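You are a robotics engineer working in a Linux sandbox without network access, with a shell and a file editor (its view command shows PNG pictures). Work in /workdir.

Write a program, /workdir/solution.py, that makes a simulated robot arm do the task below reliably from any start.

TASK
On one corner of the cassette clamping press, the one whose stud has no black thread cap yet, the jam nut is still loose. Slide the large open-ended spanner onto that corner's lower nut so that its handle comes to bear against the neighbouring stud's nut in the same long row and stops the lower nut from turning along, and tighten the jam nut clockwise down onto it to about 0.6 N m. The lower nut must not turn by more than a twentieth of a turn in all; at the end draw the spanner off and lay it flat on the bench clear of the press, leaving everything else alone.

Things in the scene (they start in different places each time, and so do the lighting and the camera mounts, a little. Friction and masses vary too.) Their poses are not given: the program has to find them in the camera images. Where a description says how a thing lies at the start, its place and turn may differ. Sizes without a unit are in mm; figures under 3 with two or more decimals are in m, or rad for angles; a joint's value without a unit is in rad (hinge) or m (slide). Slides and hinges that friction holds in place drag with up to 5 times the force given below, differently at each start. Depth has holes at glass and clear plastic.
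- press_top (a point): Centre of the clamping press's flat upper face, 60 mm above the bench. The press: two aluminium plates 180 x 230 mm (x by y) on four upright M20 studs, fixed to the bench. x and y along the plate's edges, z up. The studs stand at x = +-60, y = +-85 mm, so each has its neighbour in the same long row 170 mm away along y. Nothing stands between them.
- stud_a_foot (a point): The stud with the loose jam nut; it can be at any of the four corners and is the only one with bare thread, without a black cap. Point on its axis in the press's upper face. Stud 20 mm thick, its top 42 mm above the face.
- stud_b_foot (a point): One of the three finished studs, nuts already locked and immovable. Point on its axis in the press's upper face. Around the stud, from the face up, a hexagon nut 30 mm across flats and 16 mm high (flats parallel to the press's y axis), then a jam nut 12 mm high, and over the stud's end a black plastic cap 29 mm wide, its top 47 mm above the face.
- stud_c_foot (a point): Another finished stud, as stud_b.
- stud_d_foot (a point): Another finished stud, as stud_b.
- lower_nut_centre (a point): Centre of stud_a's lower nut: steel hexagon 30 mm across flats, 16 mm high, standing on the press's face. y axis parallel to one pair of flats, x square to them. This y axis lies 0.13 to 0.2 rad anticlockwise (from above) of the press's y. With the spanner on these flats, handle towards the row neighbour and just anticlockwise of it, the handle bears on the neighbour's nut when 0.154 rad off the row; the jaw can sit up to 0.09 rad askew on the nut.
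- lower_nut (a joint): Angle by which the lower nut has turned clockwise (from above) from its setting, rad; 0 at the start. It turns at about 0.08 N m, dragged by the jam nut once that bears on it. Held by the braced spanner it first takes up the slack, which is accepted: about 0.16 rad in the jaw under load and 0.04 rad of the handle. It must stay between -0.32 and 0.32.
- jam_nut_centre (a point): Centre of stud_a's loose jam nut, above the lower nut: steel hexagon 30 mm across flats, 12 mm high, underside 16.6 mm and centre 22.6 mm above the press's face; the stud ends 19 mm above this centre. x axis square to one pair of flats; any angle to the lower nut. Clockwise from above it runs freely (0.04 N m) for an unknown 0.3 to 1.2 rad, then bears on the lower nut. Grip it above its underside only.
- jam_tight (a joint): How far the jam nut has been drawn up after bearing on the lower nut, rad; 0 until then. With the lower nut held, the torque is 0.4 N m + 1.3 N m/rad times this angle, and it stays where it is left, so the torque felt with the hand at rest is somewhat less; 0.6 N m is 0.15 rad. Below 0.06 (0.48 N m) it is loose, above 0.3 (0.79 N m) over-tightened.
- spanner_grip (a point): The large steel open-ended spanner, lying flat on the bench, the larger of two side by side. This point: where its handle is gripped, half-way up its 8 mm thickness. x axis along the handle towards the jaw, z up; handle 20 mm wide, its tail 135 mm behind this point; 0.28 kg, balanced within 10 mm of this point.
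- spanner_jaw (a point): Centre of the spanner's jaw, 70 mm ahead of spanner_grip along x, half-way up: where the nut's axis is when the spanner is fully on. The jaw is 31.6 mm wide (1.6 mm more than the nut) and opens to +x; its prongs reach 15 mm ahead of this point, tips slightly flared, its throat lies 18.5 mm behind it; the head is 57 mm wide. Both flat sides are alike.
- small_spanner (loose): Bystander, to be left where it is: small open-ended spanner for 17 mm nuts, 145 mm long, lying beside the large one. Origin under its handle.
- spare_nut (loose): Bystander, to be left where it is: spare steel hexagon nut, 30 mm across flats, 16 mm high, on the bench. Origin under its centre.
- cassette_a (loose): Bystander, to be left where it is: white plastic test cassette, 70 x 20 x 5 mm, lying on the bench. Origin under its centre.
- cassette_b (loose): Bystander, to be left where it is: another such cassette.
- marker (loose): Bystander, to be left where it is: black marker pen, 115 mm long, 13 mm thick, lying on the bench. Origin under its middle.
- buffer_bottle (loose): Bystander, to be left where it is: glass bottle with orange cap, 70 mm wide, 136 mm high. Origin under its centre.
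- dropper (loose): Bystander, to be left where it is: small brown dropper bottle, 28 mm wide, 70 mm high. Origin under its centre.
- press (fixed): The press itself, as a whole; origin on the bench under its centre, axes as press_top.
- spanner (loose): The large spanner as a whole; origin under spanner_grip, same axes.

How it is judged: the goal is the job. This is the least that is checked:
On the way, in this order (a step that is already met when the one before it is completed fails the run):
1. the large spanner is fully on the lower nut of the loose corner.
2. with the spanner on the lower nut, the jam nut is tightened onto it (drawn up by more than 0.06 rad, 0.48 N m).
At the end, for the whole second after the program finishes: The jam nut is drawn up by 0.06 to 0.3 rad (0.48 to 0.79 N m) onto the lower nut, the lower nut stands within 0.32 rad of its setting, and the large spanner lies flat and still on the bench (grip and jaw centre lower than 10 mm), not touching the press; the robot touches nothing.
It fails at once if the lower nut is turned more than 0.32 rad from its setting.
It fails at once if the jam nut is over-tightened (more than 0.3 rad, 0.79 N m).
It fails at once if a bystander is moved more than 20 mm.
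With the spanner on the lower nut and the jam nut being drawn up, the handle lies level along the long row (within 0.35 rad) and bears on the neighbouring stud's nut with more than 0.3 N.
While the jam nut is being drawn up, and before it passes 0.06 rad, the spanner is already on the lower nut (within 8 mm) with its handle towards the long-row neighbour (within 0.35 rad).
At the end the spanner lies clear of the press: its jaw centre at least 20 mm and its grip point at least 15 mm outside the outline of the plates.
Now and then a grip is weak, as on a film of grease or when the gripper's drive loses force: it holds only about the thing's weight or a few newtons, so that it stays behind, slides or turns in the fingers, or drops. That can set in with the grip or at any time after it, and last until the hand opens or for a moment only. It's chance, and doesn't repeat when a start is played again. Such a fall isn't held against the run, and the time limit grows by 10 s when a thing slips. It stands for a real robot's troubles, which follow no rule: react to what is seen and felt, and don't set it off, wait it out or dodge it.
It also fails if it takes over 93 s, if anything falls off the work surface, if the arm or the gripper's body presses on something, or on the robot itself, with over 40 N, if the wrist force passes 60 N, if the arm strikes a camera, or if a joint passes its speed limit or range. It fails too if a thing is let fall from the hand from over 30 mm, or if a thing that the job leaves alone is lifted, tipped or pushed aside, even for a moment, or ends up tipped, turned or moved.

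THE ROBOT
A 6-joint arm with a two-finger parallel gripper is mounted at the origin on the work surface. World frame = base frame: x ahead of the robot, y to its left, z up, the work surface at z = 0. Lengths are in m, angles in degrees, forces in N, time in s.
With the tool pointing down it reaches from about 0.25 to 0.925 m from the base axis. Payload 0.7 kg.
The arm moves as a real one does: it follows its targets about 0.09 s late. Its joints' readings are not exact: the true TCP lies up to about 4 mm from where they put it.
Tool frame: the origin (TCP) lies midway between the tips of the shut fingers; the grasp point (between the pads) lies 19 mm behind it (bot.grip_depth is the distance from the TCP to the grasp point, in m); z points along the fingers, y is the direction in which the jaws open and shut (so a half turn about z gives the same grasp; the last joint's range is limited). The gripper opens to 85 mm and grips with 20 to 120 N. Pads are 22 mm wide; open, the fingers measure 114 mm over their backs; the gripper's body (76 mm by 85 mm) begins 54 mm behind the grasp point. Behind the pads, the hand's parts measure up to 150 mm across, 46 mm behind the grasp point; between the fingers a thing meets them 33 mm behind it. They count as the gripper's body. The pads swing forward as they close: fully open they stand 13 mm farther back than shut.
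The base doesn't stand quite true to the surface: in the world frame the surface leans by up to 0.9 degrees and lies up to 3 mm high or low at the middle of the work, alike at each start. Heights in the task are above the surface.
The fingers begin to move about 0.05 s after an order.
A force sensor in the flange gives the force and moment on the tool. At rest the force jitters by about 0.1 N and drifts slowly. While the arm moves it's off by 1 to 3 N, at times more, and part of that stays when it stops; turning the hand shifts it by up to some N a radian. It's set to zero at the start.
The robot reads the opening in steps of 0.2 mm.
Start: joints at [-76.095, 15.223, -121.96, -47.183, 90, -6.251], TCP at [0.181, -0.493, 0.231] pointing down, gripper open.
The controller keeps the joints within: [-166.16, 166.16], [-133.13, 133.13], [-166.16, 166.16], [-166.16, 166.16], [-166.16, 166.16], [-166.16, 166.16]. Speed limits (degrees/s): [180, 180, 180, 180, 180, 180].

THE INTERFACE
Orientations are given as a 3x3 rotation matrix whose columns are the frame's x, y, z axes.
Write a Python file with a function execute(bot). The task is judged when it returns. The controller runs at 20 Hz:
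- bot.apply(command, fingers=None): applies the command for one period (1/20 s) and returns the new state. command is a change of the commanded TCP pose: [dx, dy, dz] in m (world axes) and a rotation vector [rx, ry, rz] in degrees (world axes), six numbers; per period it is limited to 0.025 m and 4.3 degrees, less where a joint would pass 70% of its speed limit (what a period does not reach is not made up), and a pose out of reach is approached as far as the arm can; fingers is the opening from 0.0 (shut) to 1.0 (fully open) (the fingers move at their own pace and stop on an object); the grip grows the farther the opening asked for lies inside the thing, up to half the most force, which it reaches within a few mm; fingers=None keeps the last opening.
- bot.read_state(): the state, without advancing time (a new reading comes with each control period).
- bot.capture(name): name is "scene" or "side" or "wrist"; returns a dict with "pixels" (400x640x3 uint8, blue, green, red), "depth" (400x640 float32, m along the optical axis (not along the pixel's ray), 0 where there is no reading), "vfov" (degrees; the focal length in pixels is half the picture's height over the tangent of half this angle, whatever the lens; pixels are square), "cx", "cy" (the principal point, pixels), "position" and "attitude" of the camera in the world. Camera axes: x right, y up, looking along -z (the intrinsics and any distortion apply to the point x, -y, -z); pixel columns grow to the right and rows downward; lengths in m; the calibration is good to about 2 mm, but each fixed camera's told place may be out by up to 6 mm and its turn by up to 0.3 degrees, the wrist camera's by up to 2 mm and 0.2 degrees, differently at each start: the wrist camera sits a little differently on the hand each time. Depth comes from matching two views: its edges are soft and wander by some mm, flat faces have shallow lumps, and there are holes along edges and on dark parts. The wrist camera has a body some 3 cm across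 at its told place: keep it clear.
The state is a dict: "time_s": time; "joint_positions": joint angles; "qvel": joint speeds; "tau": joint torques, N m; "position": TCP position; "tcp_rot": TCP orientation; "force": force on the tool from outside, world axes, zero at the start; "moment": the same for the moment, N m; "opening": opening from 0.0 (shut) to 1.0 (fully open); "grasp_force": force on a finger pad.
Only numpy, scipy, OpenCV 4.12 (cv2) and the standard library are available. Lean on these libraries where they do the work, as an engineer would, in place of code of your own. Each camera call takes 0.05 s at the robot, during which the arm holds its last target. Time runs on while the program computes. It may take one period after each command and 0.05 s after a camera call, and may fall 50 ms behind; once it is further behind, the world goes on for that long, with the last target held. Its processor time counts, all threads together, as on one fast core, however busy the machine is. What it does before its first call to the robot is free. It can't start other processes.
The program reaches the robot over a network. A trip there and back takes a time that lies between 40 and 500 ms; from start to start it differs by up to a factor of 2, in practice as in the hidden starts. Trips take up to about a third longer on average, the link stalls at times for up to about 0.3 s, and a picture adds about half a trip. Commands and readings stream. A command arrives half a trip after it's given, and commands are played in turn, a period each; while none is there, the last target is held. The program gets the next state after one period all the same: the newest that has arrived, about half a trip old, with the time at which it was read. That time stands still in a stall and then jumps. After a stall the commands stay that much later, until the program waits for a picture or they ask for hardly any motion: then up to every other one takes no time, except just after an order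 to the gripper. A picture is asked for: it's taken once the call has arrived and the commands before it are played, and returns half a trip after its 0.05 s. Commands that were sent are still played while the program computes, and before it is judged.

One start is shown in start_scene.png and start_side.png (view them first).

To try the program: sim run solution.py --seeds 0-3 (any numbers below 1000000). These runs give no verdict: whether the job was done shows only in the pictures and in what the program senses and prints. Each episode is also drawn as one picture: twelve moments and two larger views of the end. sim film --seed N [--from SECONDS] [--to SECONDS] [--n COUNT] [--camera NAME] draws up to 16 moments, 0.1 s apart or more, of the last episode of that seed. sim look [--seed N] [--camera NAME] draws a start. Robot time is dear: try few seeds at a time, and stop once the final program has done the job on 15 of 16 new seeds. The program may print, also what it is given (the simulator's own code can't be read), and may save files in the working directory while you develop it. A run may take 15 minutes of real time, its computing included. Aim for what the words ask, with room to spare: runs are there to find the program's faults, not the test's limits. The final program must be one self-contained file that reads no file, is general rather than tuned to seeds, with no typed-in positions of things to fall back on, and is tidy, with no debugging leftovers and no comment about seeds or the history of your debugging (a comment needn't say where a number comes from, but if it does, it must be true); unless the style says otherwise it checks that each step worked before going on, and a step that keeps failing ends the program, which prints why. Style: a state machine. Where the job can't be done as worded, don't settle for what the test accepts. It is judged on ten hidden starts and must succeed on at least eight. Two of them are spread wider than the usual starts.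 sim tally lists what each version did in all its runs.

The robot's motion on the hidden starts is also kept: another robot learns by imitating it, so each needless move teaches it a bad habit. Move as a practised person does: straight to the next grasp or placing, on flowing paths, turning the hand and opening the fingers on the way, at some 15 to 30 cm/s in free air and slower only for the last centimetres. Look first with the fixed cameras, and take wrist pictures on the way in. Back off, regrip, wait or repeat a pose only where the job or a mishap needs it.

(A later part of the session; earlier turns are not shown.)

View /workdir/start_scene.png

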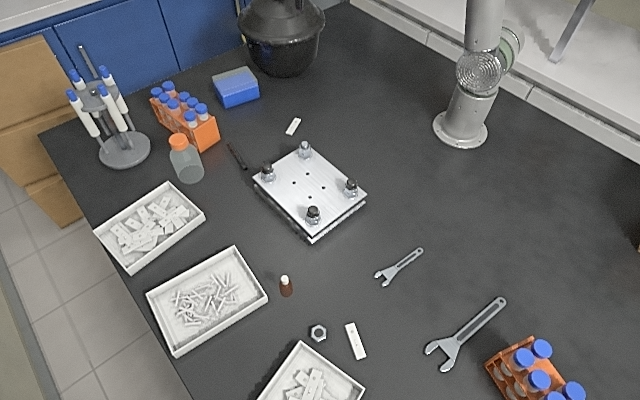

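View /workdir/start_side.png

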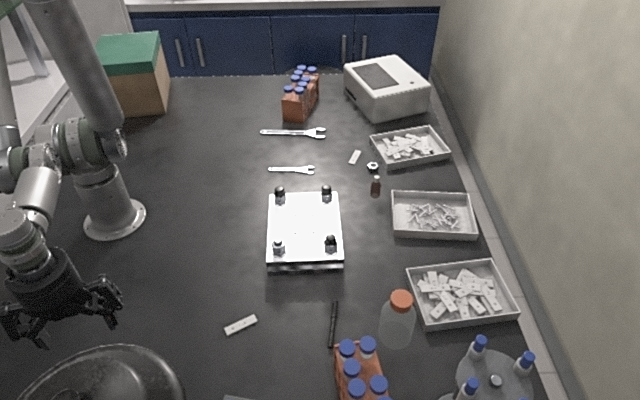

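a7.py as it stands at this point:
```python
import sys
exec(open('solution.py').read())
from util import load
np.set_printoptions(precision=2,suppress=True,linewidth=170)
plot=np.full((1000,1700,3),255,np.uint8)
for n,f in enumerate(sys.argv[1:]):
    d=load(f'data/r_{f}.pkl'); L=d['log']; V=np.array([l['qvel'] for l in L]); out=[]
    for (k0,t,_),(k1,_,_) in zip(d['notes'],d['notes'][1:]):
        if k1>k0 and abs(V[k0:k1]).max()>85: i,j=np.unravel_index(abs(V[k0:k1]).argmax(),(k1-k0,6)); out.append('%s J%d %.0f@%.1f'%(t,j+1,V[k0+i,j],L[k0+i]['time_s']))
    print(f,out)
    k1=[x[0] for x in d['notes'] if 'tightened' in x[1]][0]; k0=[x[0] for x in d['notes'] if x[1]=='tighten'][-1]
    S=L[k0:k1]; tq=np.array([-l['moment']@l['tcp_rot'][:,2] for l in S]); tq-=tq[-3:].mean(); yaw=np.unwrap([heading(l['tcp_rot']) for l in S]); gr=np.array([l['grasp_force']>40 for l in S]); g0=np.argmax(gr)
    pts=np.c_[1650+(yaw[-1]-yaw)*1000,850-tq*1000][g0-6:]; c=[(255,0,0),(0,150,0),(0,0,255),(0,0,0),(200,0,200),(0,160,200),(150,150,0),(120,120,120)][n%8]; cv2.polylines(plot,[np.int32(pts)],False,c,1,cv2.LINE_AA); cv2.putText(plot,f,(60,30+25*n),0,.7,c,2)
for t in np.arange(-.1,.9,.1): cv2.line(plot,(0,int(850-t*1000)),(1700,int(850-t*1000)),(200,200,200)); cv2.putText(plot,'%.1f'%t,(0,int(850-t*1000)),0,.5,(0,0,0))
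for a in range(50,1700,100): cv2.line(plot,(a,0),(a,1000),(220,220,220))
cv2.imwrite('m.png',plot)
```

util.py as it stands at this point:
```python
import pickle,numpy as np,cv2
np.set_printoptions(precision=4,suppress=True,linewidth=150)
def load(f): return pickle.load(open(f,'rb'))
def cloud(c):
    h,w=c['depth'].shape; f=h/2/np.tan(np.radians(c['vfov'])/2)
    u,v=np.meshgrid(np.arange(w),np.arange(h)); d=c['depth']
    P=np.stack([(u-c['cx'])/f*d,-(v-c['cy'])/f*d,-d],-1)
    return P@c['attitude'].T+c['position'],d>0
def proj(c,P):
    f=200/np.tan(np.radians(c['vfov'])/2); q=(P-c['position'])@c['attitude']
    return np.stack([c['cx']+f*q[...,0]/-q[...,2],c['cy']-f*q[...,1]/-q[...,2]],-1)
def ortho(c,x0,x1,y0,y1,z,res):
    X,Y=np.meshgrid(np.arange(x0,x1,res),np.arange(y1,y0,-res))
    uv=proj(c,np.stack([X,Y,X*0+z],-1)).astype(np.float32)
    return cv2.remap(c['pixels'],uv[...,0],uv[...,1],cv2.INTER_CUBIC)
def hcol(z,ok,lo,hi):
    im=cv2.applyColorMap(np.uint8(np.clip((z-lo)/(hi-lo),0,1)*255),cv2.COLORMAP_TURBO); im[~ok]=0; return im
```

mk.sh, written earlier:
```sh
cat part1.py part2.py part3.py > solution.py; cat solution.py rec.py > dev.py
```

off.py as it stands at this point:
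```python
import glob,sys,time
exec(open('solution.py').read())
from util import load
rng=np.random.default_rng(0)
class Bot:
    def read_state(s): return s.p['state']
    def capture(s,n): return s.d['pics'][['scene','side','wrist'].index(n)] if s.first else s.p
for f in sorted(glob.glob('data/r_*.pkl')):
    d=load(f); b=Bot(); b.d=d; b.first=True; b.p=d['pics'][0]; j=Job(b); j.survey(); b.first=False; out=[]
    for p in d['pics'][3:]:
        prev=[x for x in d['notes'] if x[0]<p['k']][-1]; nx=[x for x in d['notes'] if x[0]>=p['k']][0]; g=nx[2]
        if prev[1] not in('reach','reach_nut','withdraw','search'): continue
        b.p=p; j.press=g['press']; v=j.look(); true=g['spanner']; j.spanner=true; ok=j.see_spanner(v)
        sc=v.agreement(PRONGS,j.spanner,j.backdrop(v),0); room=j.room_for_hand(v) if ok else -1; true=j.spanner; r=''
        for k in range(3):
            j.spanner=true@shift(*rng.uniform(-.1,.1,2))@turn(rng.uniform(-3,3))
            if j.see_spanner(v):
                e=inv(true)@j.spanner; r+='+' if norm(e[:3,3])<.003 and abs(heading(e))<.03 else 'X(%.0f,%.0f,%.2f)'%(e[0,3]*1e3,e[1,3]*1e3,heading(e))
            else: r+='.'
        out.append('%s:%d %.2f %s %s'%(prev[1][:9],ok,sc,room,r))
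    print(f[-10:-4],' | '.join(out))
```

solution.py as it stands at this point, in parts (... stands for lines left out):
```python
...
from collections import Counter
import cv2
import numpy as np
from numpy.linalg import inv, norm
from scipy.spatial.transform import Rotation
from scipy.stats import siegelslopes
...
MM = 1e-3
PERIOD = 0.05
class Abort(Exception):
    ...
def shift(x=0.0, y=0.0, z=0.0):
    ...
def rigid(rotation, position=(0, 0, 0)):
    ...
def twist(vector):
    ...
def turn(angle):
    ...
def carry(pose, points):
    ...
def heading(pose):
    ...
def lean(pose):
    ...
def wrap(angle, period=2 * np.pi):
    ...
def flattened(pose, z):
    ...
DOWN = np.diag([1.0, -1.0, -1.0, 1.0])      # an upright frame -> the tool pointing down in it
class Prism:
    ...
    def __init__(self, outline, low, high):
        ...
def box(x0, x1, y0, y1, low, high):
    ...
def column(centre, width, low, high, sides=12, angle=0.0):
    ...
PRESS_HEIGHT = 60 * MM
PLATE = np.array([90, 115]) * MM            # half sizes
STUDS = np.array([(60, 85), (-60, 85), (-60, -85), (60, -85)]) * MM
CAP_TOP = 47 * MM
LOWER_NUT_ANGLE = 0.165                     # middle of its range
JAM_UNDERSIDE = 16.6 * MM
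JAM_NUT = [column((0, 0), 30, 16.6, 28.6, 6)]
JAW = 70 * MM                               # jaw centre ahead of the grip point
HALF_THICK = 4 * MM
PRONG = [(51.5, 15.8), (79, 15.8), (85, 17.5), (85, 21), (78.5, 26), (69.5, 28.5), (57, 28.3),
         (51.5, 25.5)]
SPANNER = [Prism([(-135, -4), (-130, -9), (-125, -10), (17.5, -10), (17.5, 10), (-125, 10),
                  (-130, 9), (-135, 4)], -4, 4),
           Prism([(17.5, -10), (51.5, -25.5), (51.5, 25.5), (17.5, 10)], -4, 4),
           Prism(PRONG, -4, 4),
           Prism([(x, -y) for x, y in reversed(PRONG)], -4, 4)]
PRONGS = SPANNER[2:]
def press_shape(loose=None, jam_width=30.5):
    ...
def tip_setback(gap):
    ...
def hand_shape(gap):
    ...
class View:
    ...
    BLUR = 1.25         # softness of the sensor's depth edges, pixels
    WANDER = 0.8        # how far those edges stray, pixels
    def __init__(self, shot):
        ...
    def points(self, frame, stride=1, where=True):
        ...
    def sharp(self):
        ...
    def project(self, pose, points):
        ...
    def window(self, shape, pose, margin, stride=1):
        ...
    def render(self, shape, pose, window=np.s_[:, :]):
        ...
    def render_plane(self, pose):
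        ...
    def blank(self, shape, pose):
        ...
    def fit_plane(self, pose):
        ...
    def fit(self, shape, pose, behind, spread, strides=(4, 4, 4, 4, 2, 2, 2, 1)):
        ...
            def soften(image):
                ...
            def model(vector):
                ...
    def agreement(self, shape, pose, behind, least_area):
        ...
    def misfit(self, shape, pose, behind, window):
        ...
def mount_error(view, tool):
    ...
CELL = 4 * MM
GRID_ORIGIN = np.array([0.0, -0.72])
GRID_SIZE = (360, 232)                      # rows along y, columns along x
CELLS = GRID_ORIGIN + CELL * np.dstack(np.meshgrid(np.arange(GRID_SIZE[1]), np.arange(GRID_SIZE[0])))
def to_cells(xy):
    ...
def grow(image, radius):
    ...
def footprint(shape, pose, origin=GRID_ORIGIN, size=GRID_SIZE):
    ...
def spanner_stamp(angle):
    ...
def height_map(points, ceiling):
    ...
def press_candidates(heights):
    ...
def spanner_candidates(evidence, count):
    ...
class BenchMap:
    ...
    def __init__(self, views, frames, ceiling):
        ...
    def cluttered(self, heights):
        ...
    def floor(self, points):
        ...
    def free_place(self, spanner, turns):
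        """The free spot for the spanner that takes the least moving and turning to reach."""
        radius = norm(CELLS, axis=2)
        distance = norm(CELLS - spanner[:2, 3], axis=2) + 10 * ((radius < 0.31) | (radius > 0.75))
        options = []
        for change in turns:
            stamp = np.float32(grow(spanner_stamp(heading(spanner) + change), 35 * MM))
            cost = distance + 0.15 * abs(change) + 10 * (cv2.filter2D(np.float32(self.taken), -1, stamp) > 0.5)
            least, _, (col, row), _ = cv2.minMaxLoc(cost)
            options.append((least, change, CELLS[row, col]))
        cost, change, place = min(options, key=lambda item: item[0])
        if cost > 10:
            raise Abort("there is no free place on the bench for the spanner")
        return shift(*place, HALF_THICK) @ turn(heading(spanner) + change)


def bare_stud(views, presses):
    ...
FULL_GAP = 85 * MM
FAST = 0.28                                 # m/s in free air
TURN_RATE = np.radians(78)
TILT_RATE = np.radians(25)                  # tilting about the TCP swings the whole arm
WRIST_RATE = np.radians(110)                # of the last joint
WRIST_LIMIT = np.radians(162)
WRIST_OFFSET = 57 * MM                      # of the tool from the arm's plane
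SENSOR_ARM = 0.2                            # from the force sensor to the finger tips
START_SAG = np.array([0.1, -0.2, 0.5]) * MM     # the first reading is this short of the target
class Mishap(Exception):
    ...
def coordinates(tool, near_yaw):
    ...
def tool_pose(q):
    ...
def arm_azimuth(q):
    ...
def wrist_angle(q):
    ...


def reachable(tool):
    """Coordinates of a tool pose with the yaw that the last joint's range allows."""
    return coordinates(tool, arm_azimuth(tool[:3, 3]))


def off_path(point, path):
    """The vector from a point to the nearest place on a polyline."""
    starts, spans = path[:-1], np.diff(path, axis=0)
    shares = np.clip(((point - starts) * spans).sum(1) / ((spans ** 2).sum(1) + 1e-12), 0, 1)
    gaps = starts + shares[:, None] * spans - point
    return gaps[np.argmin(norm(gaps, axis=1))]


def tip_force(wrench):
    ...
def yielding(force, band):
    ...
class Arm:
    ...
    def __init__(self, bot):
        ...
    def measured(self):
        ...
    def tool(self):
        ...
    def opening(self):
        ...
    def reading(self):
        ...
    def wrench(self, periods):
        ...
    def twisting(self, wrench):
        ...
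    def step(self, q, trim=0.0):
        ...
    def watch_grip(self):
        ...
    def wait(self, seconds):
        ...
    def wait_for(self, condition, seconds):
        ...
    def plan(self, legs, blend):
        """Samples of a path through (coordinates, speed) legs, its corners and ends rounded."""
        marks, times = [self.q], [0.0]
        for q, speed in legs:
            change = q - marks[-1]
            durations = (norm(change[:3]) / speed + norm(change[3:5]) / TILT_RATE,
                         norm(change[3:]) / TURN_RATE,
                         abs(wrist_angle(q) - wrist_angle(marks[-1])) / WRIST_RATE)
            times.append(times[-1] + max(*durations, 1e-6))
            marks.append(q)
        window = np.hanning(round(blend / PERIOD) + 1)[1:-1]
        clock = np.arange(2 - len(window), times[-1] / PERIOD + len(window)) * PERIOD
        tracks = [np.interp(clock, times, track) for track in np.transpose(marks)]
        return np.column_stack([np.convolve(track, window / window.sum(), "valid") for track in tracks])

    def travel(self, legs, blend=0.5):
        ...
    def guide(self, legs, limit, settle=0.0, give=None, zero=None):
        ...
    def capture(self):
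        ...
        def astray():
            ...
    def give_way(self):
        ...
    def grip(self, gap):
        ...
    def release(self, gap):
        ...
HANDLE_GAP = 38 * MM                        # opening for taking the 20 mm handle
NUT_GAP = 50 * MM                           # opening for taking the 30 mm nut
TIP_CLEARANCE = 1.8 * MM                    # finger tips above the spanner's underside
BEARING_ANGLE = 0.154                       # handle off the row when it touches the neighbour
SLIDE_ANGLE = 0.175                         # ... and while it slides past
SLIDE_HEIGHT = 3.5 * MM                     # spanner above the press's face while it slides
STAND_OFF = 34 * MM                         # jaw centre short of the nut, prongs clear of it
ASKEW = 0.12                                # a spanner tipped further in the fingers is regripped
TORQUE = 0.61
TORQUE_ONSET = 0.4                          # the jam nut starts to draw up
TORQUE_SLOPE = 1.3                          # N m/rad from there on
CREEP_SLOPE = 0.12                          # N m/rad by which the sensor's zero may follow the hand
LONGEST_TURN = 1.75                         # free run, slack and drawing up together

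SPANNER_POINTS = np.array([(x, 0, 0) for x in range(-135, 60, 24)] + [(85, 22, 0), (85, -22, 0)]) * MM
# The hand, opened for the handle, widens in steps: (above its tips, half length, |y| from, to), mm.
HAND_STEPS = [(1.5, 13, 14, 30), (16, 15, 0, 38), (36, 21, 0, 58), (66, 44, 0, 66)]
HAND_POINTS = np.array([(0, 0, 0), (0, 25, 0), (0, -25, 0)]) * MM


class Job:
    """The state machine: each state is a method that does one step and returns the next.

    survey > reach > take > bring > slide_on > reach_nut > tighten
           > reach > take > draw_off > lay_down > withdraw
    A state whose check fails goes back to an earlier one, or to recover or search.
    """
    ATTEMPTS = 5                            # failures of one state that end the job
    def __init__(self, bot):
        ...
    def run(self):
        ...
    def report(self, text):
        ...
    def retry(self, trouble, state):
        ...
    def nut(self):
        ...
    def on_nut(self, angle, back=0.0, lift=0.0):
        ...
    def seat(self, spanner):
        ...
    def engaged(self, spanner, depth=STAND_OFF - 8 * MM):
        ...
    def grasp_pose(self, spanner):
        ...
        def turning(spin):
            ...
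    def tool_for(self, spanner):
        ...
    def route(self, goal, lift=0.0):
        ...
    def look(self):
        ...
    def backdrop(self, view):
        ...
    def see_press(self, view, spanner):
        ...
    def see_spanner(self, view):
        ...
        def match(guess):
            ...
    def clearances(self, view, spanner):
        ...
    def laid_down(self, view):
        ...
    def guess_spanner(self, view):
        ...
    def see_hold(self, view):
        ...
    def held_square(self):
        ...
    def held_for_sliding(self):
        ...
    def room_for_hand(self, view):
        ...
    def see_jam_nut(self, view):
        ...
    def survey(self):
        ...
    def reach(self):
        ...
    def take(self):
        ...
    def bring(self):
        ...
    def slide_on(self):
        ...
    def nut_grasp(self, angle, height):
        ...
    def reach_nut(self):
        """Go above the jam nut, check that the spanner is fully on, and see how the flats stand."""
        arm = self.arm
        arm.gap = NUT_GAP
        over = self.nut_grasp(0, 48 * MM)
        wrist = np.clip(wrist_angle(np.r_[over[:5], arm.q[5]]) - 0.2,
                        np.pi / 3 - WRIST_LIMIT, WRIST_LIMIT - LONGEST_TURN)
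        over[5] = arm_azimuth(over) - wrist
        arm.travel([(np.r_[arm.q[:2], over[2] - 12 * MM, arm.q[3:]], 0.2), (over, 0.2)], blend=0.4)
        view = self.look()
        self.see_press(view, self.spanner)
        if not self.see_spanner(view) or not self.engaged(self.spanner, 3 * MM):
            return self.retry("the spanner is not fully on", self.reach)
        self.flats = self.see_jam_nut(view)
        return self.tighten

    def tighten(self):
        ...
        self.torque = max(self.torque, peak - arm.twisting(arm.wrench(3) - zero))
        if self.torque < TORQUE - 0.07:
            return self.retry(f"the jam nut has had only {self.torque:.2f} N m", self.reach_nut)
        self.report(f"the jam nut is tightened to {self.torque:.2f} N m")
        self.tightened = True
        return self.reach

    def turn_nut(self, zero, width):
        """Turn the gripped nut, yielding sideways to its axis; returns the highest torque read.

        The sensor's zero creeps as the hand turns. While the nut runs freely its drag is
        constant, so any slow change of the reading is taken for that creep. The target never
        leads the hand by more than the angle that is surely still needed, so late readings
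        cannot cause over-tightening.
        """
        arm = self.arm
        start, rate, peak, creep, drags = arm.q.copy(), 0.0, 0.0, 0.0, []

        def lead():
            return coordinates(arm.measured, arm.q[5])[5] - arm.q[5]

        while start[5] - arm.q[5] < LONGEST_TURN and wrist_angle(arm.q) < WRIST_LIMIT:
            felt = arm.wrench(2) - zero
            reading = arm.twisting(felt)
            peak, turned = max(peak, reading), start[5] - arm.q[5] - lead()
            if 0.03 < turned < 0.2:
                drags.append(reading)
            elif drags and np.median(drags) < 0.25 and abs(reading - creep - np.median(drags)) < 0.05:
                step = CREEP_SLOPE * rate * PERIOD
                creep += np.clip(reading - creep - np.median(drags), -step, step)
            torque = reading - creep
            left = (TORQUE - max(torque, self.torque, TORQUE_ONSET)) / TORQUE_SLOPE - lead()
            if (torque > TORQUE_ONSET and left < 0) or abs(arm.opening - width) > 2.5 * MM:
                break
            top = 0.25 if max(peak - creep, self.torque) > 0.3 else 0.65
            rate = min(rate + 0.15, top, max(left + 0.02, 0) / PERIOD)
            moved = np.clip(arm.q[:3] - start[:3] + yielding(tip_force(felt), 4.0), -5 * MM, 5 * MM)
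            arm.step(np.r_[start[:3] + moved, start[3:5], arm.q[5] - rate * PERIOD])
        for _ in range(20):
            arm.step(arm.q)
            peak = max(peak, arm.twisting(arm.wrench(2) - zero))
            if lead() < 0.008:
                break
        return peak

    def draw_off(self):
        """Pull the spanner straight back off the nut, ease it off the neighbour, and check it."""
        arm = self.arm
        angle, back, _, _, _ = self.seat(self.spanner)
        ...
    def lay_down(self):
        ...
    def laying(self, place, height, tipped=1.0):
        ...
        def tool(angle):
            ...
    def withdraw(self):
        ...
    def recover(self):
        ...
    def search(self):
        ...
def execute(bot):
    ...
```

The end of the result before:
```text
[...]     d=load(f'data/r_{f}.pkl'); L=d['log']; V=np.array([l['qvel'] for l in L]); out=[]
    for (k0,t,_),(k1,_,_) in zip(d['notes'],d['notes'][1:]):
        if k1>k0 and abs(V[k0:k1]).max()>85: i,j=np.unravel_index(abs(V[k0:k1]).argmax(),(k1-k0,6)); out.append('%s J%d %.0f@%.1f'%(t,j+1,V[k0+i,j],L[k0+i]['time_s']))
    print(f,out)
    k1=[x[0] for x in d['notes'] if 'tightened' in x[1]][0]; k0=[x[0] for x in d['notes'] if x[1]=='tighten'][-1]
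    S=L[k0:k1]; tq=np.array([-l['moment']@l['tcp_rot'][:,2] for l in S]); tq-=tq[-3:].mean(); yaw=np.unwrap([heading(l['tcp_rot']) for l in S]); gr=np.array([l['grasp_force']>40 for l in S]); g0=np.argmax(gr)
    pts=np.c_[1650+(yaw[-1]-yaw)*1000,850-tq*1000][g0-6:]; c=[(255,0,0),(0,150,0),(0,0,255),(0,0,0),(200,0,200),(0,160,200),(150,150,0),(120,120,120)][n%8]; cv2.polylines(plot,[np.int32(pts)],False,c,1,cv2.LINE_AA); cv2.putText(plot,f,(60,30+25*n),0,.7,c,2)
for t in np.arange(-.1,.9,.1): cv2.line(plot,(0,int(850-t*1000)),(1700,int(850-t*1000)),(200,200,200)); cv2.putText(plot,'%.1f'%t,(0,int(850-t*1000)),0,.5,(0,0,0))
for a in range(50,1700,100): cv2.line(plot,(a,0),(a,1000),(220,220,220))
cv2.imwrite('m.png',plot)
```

```bash
cd /workdir && sed -n 325,495p part3.py
```

```bash
cd /workdir && python3 a7.py 864673 856243 867909 885630 880338 863600 880807; sim tally
```

```text
        def turning(spin):
            grasp = wrist_angle(reachable(spanner @ spin))
            at_nut = wrist_angle(reachable(self.on_nut(SLIDE_ANGLE) @ spin))
            now = abs(grasp - wrist_angle(self.arm.q))
            total = now if self.tightened else 0.5 * now + abs(at_nut - grasp)
            return total + 0.8 * (spin[0, 0] < 0) + 100 * (max(abs(grasp), abs(at_nut)) > WRIST_LIMIT - 0.05)

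        return spanner @ shift(z=TIP_CLEARANCE - HALF_THICK) @ min(DOWN, turn(np.pi) @ DOWN, key=turning)

    def tool_for(self, spanner):
        return reachable(spanner @ inv(self.hold))

    def route(self, goal, lift=0.0):
        """Legs to `goal`: a low arch over the bench, straight up at first by at least `lift`."""
        start = self.arm.q
        path = np.linspace(start, goal, 21)
        radius = norm(path[:, :2], axis=1)
        path[:, :2] *= np.maximum(1, min(0.36, radius[0], radius[-1]) / radius)[:, None]
        load = HAND_POINTS if self.hold is None else carry(self.hold, SPANNER_POINTS)
        heights = np.empty(len(path))
        for i, q in enumerate(path):
            points = carry(inv(self.bench) @ tool_pose(q), load)
            heights[i] = q[2] + self.map.floor(points) - points[:, 2].min()
        heights[[0, -1]] = np.maximum(heights[[0, -1]], [start[2] + lift, goal[2]])
        for i in range(len(path)):
            for j in range(i + 3, len(path) + 1):
                heights[i:j] = np.maximum(heights[i:j], np.linspace(heights[i], heights[j - 1], j - i))
        path[:, 2] = heights
        return [(q, FAST) for q in (*path, goal)]

    # ---- seeing

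    def look(self):
        """A wrist picture with the mount error taken out and the fingers blanked."""
        view = View(self.arm.capture())
        view.tool = view.camera @ inv(self.told_mount)
        view.camera = view.tool @ self.mount
        view.blank(hand_shape(self.arm.opening), view.tool)
        view.bench = view.fit_plane(self.bench)
        view.ground = view.render_plane(view.bench)
        return view

    def backdrop(self, view):
        return np.maximum(view.ground, view.render(press_shape(self.loose), self.press))

    def see_press(self, view, spanner):
        """Refine the press's pose; False, and no change, if the picture does not bear it out."""
        front = np.maximum(view.ground, view.render(SPANNER, spanner))
        shape = press_shape(self.loose)
        press = view.fit(shape, self.press, front, [8 * MM, 8 * MM, 8 * MM, 0.02, 0.02, 0.03])
        if view.agreement(shape, press, front, 5000 * MM ** 2) < 0.6:
            return False
        self.press = press
        return True

    def see_spanner(self, view):
        """Update the loose spanner's pose, trying first where it should be; False if not seen."""
        behind = self.backdrop(view)

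        def match(guess):
            pose = view.fit(SPANNER, guess, behind, [20 * MM, 20 * MM, 10 * MM, 0.1, 0.1, 0.2])
            if self.clearances(view, pose).min() < -2.5 * MM:
                return 0.0, pose
            jaw_shows = view.agreement(PRONGS, pose, behind, 40 * MM ** 2) > 0.7
            return jaw_shows * view.agreement(SPANNER, pose, behind, 600 * MM ** 2), pose

        matches = [match(self.spanner)]
        if matches[0][0] < 0.95:
            matches += [match(guess) for guess in self.guess_spanner(view)]
        score, spanner = max(matches, key=lambda item: item[0])
        if score < 0.88:
            return False
        for support in (view.bench, self.press):
            local = inv(support) @ spanner
            if lean(local) < 0.05 and abs(local[2, 3] - HALF_THICK) < 2 * MM:
                spanner = support @ flattened(local, local[2, 3])
        self.spanner = spanner
        return True

    def clearances(self, view, spanner):
        """Gaps between the spanner's underside and the bench or press beneath, along its length."""
        on_bench, on_press = (carry(inv(support) @ spanner, SPANNER_POINTS)
                              for support in (view.bench, self.press))
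        over_press = np.all(abs(on_press[:, :2]) < PLATE - 3 * MM, axis=1)
        return np.where(over_press, on_press[:, 2], on_bench[:, 2]) - HALF_THICK

    def laid_down(self, view):
        outside = abs(carry(inv(self.press) @ self.spanner, SPANNER_POINTS)[:, :2]) - PLATE
        return self.clearances(view, self.spanner).max() < 2.5 * MM and outside.max(axis=1).min() > 25 * MM

    def guess_spanner(self, view):
        """Poses, flat or sloping, of what stands out from bench and press like the spanner."""
        proud = view.depth < cv2.erode(1 / self.backdrop(view), np.ones((3, 3))) - 4 * MM
        proud = cv2.erode(np.uint8(proud), np.ones((3, 3), np.uint8)) > 0
        raised = height_map(view.points(self.bench, where=proud), self.map.ceiling)
        seen = np.isfinite(height_map(view.points(self.bench), self.map.ceiling))
        known = self.map.cluttered(raised)
        evidence = np.where(np.isfinite(raised), 1.0, -1.0) * (seen & ~known)
        guesses = []
        for place in spanner_candidates(evidence, 4):
            cells = (footprint(SPANNER, place) > 0) & (evidence > 0)
            along = (CELLS[cells] - place[:2, 3]) @ place[:2, 0]
            if len(along) > 40:
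                slope, top = siegelslopes(raised[cells], along)
                guesses.append(self.bench @ place @ twist([0, 0, top - 5 * MM, 0, -np.arctan(slope), 0]))
        return guesses

    def see_hold(self, view):
        """Update the gripped spanner's pose in the tool frame; False if it cannot be made out."""
        x, y, z = view.points(view.tool, 2).T
        z = z - self.hold[2, 3] + HALF_THICK
        handle = (abs(y) < 7 * MM) & (abs(np.hypot(x, z) - 30 * MM) < 15 * MM) & (x > 0)
        self.hold_known = False
        if handle.sum() > 20:
            along = self.hold[:3, 0] * np.sign(self.hold[0, 0])
            pitch = np.arctan2(along[2], along[0]) - np.median(np.arctan2(z[handle], x[handle]))
            pivot = shift(z=self.hold[2, 3])
            guess = pivot @ twist([0, 0, 0, 0, pitch, 0]) @ inv(pivot) @ self.hold
            head_in_view = guess[0, 0] > 0
            behind = self.backdrop(view)
            spanner = view.fit(SPANNER, view.tool @ guess, behind,
                               [20 * MM * head_in_view, 1 * MM, 3 * MM, 0.004, 0.1, 0.01])
            if view.agreement(SPANNER, spanner, behind, 300 * MM ** 2) > 0.8:
                self.hold, self.hold_known = inv(view.tool) @ spanner, True
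        if not self.hold_known:
            self.arm.wait(0.3)                  # if it has just fallen, the fingers will tell
        return self.hold_known

    def held_square(self):
        return self.hold_known and lean(DOWN @ self.hold) < ASKEW

    def held_for_sliding(self):
        """Whether the spanner is held square and the fingers will clear both studs."""
        return self.held_square() and -22 * MM < inv(self.hold)[0, 3] < 15 * MM

    def room_for_hand(self, view):
        """The place on the handle, nearest its grip point, with room for the hand, or None."""
        studs = [prism.corners for prism in press_shape(self.loose)[2:]]
        face = np.mgrid[-1:1:20j, -1:1:25j, 0:1].reshape(3, -1).T * [*PLATE, 0]
        known = carry(inv(self.spanner) @ self.press, np.vstack([face, *studs]))
        for offset in np.arange(0, -100, -10) * MM:
            hits = []
            for points in (view.points(self.spanner, 2, view.sharp()), known):
                x, y, z = (points - [offset, 0, TIP_CLEARANCE - HALF_THICK]).T / MM
                hits.append(sum(np.sum((z > low) & (abs(x) < long) & (abs(y) > inner) & (abs(y) < outer))
                                for low, long, inner, outer in HAND_STEPS))
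            if hits[0] < 10 and hits[1] == 0:
                return offset
        return None

    def see_jam_nut(self, view):
        """Angle, in the nut frame, of the direction square to one pair of the jam nut's flats."""
        behind = np.maximum.reduce([view.ground, view.render(SPANNER, self.spanner),
                                    view.render(press_shape(self.loose, jam_width=20), self.press)])
        window = view.window(JAM_NUT, self.nut, 6)
        angles = np.radians(np.arange(0, 60, 5))
        misfits = np.array([view.misfit(JAM_NUT, self.nut @ turn(angle), behind, window)
                            for angle in angles])
        return np.angle(np.maximum(misfits.mean() - misfits, 0) @ np.exp(6j * angles)) / 6

    # ---- states

    def survey(self):
        """Map the bench, find press and spanner, and calibrate the wrist camera's mount."""
        views = [View(self.bot.capture(name)) for name in ("scene", "side")]
        wrist = View(self.bot.capture("wrist"))
        tool = self.arm.measured
        self.told_mount = inv(tool) @ wrist.camera
        self.mount = shift(*-mount_error(wrist, tool)) @ self.told_mount

        frames = [view.fit_plane(np.eye(4)) for view in views]
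```

```text
864673 ['lay_down J4 -120@22.9', 'withdraw J4 85@25.2']
856243 ['lay_down J4 -101@22.7']
867909 ['lay_down J4 -103@22.9']
885630 ['bring J6 -102@7.3', 'reach J6 -88@18.9', 'lay_down J4 -103@23.8']
880338 []
863600 ['lay_down J4 -123@22.6', 'withdraw J4 89@25.6']
880807 ['bring J4 117@16.5', 'lay_down J4 -101@31.0']
versions 1-1: 10 runs
version 2, probe1.py: 1 runs, on seeds 0; peak wrist force 1 N, highest fall 0 mm, largest shift of a thing to be left alone 0 mm
version 3, dev.py: 1 runs, on seeds 0; peak wrist force 40 N, highest fall 0 mm, largest shift of a thing to be left alone 0 mm
version 4, probe2.py: 1 runs, on seeds 1; peak wrist force 1 N, highest fall 0 mm, largest shift of a thing to be left alone 0 mm
version 5, dev.py: 2 runs, on seeds 0,5; peak wrist force 28 N, highest fall 0 mm, largest shift of a thing to be left alone 0 mm
version 6, dev.py: 4 runs, on seeds 1-4; peak wrist force 17 N, highest fall 0 mm, largest shift of a thing to be left alone 0 mm
version 7, devinj.py: 4 runs, on seeds 6-9; peak wrist force 37 N, highest fall 58 mm, largest shift of a thing to be left alone 0 mm
version 8, devinj.py: 4 runs, on seeds 1,3,7-8; peak wrist force 65 N, highest fall 34 mm, largest shift of a thing to be left alone 0 mm
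version 9, devinj.py: 2 runs, on seeds 3,8; peak wrist force 16 N, highest fall 34 mm, largest shift of a thing to be left alone 0 mm
version 10, devinj.py: 2 runs, on seeds 0,2; peak wrist force 22 N, highest fall 52 mm, largest shift of a thing to be left alone 0 mm
version 11, devinj.py: 2 runs, on seeds 0,2; peak wrist force 61 N, highest fall 1 mm, largest shift of a thing to be left alone 0 mm
version 12, devinj.py: 1 runs, on seeds 2; peak wrist force 13 N, highest fall 0 mm, largest shift of a thing to be left alone 0 mm
version 13, dev.py: 6 runs, on seeds 10-15; peak wrist force 19 N, highest fall 0 mm, largest shift of a thing to be left alone 0 mm
The program as it stands hasn't run.
```

View /workdir/m.png

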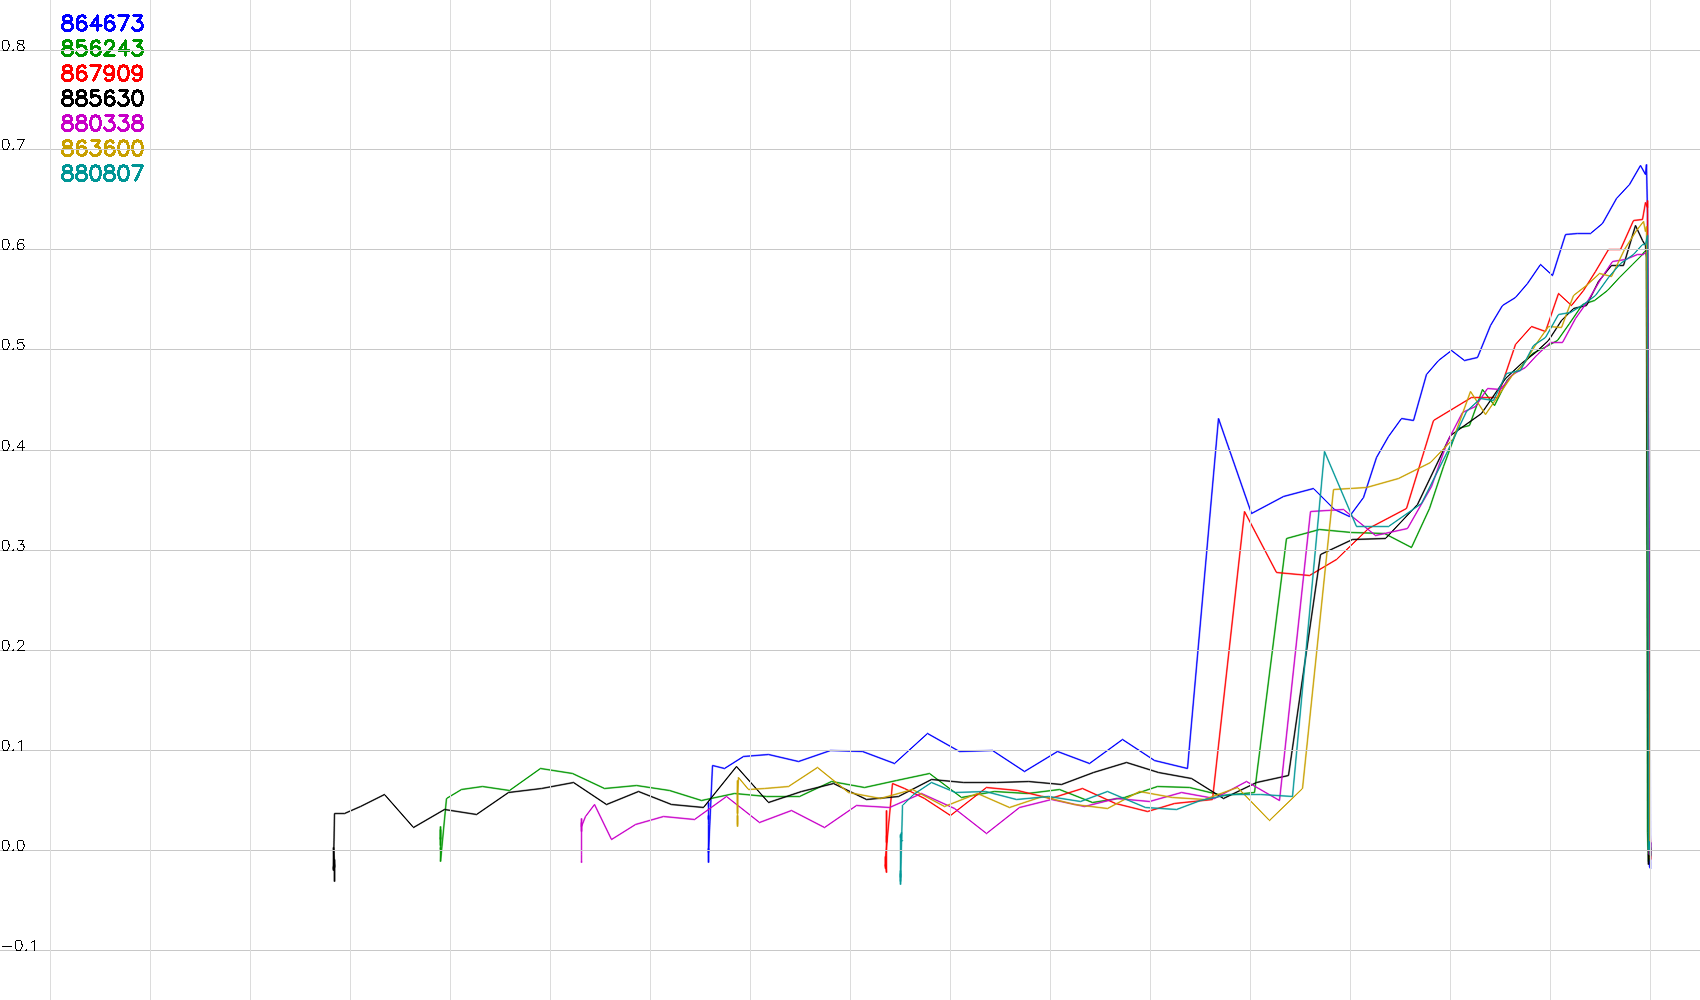

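```bash
cd /workdir && cp part3.py part3.bak && cp part2.py part2.bak && python3 - <<'E'
s=open('part3.py').read()
def rep(a,b):
    global s
    assert s.count(a)==1,(s.count(a),a); s=s.replace(a,b)
def between(a,b,new):
    global s
    i=s.index(a); j=s.index(b,i); s=s[:i]+new+s[j:]
rep('''def off_path(''','''def folding_time(start, end):
    """The least time for a move's radial and vertical part: near the base the joints must race."""
    radii = norm(start[:2]), norm(end[:2])
    return np.hypot(radii[1] - radii[0], end[2] - start[2]) / (1.3 * max(np.mean(radii) - 0.2, 0.08))


def off_path(''')
rep('''                         norm(change[3:]) / TURN_RATE,
''','''                         norm(change[3:]) / TURN_RATE,
                         folding_time(marks[-1], q),
''')
rep('''        if not self.see_spanner(view) or not self.engaged(self.spanner, 3 * MM):
            return self.retry("the spanner is not fully on", self.reach)
''','''        if not self.see_spanner(view) or not self.engaged(self.spanner, 3 * MM):
            return self.retry("the spanner is not fully on", self.reach)
        if self.seat(self.spanner)[0] > BEARING_ANGLE + 0.04:
            return self.retry("the handle stands off the neighbouring nut", self.reach)
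''')
rep('''LONGEST_TURN = 1.75                         # free run, slack and drawing up together
''','''LOADED_TURN = 0.42                          # at most, for taking up the slack and drawing up
LONGEST_TURN = 1.75                         # ... and with the free run before it
''')
between('''    def turn_nut(''','''        for _ in range(20):
            arm.step(arm.q)''','''    def turn_nut(self, zero, width):
        """Turn the gripped nut, yielding sideways to its axis; returns the highest torque read.

        The sensor's zero creeps as the hand turns. While the nut runs freely its drag is
        constant, so the trend of the readings there is taken for that creep. The target never
        leads the hand by more than the angle that is surely still needed, so late readings
        cannot cause over-tightening.
        """
        arm = self.arm
        start, rate, peak = arm.q.copy(), 0.0, 0.0
        free_run, creep, bearing = [], 0.0, None

        def lead():
            return coordinates(arm.measured, arm.q[5])[5] - arm.q[5]

        while start[5] - arm.q[5] < LONGEST_TURN and wrist_angle(arm.q) < WRIST_LIMIT:
            felt = arm.wrench(2) - zero
            reading = arm.twisting(felt)
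            peak, turned = max(peak, reading), start[5] - arm.q[5] - lead()
            torque = reading - creep * turned
            if bearing is None and turned > 0.03:
                if torque > min([0.27] + [drag - creep * angle + 0.1 for angle, drag in free_run[-3:]]):
                    bearing = turned
                else:
                    free_run.append((turned, reading))
                    creep = np.clip(trend(free_run[:-1] or free_run), -CREEP_SLOPE, CREEP_SLOPE)
            left = (TORQUE - max(torque, self.torque, TORQUE_ONSET)) / TORQUE_SLOPE
            if bearing is not None and torque > TORQUE_ONSET:
                left = min(left, bearing + LOADED_TURN - turned)
            left -= lead()
            if (torque > TORQUE_ONSET and left < 0) or abs(arm.opening - width) > 2.5 * MM:
                break
            top = 0.65 if bearing is None and self.torque < 0.3 else 0.25
            rate = min(rate + 0.15, top, max(left + 0.02, 0) / PERIOD)
            moved = np.clip(arm.q[:3] - start[:3] + yielding(tip_force(felt), 4.0), -5 * MM, 5 * MM)
            arm.step(np.r_[start[:3] + moved, start[3:5], arm.q[5] - rate * PERIOD])
''')
rep('''class Job:''','''def trend(samples):
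    """Slope of a line through (angle, torque) samples, drawn towards 0 while they span little."""
    angles, torques = (samples - np.mean(samples, axis=0)).T
    return angles @ torques / (angles @ angles + 0.08)


class Job:''')
open('part3.py','w').write(s)
s=open('part2.py').read()
rep('radius < 0.31','radius < 0.345')
open('part2.py','w').write(s)
E
sh mk.sh
cat > a8.py <<'E'
import sys,glob
exec(open('solution.py').read())
from util import load
for f in sorted(glob.glob('data/r_*.pkl')):
  try:
    d=load(f); L=d['log']
    k1=[x[0] for x in d['notes'] if 'tightened' in x[1]][0]; k0=[x[0] for x in d['notes'] if x[1]=='tighten'][-1]
  except Exception as e: continue
  S=L[k0:k1]; tq=np.array([-l['moment']@l['tcp_rot'][:,2] for l in S]); yaw=np.unwrap([heading(l['tcp_rot']) for l in S])
  g0=next(i for i,l in enumerate(S) if l['f']<.3); zero=tq[g0-3:g0].mean(); post=tq[-3:].mean()
  g1=max(i for i,l in enumerate(S) if l['f']<.3)
  free=[];creep=0;bearing=None;pk=0
  for i in range(g0,g1+1):
    reading=tq[i-1:i+1].mean()-zero; turned=yaw[g0]-yaw[i]; torque=reading-creep*turned; pk=max(pk,reading)
    if bearing is None and turned>.03:
        if torque > min([0.27] + [drag - creep * angle + 0.1 for angle, drag in free[-3:]]): bearing=turned
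        else:
            free.append((turned,reading)); creep=np.clip(trend(free[:-1] or free),-.12,.12)
  print(f,'free %.3f creep %.3f*%.2f=%.3f  zero shift %.3f  loaded %.2f  est %.3f post %.3f  bylevel %.3f'%(np.mean([r-creep*a for a,r in free]),creep,turned,creep*turned,post-zero,turned-bearing,pk-creep*turned,pk+zero-post,pk-creep*turned-np.mean([r-creep*a for a,r in free])+.055))
E
python3 a8.py
```

```text
data/r_855992.pkl free 0.042 creep -0.004*1.42=-0.005  zero shift -0.004  loaded 0.35  est 0.607 post 0.606  bylevel 0.620
data/r_856243.pkl free 0.058 creep -0.012*1.20=-0.014  zero shift -0.008  loaded 0.36  est 0.603 post 0.597  bylevel 0.600
data/r_861361.pkl free 0.040 creep -0.059*1.09=-0.064  zero shift -0.060  loaded 0.30  est 0.597 post 0.593  bylevel 0.611
data/r_863097.pkl free 0.040 creep 0.120*0.85=0.102  zero shift 0.077  loaded 0.31  est 0.574 post 0.599  bylevel 0.589
data/r_863600.pkl free 0.035 creep -0.027*0.91=-0.025  zero shift -0.027  loaded 0.31  est 0.622 post 0.624  bylevel 0.642
data/r_864530.pkl free 0.062 creep 0.007*0.71=0.005  zero shift 0.032  loaded 0.31  est 0.601 post 0.573  bylevel 0.594
data/r_864673.pkl free 0.042 creep 0.007*0.94=0.007  zero shift -0.052  loaded 0.43  est 0.622 post 0.680  bylevel 0.636
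data/r_867831.pkl free 0.048 creep -0.050*1.22=-0.061  zero shift -0.026  loaded 0.30  est 0.624 post 0.590  bylevel 0.631
data/r_867909.pkl free 0.032 creep -0.011*0.76=-0.009  zero shift -0.021  loaded 0.40  est 0.627 post 0.639  bylevel 0.650
data/r_869172.pkl free 0.036 creep 0.038*1.42=0.054  zero shift 0.053  loaded 0.36  est 0.596 post 0.597  bylevel 0.615
data/r_877593.pkl free 0.042 creep 0.010*1.51=0.015  zero shift -0.006  loaded 0.33  est 0.581 post 0.601  bylevel 0.594
data/r_880019.pkl free 0.054 creep -0.004*1.21=-0.005  zero shift -0.007  loaded 0.33  est 0.594 post 0.596  bylevel 0.595
data/r_880338.pkl free 0.037 creep 0.039*1.06=0.042  zero shift 0.010  loaded 0.33  est 0.564 post 0.596  bylevel 0.582
data/r_880807.pkl free 0.047 creep -0.018*0.74=-0.013  zero shift -0.010  loaded 0.32  est 0.609 post 0.605  bylevel 0.617
data/r_885630.pkl free 0.058 creep 0.034*1.31=0.045  zero shift 0.016  loaded 0.32  est 0.588 post 0.617  bylevel 0.585
data/r_895050.pkl free 0.049 creep -0.098*1.26=-0.123  zero shift -0.122  loaded 0.36  est 0.643 post 0.643  bylevel 0.650
```

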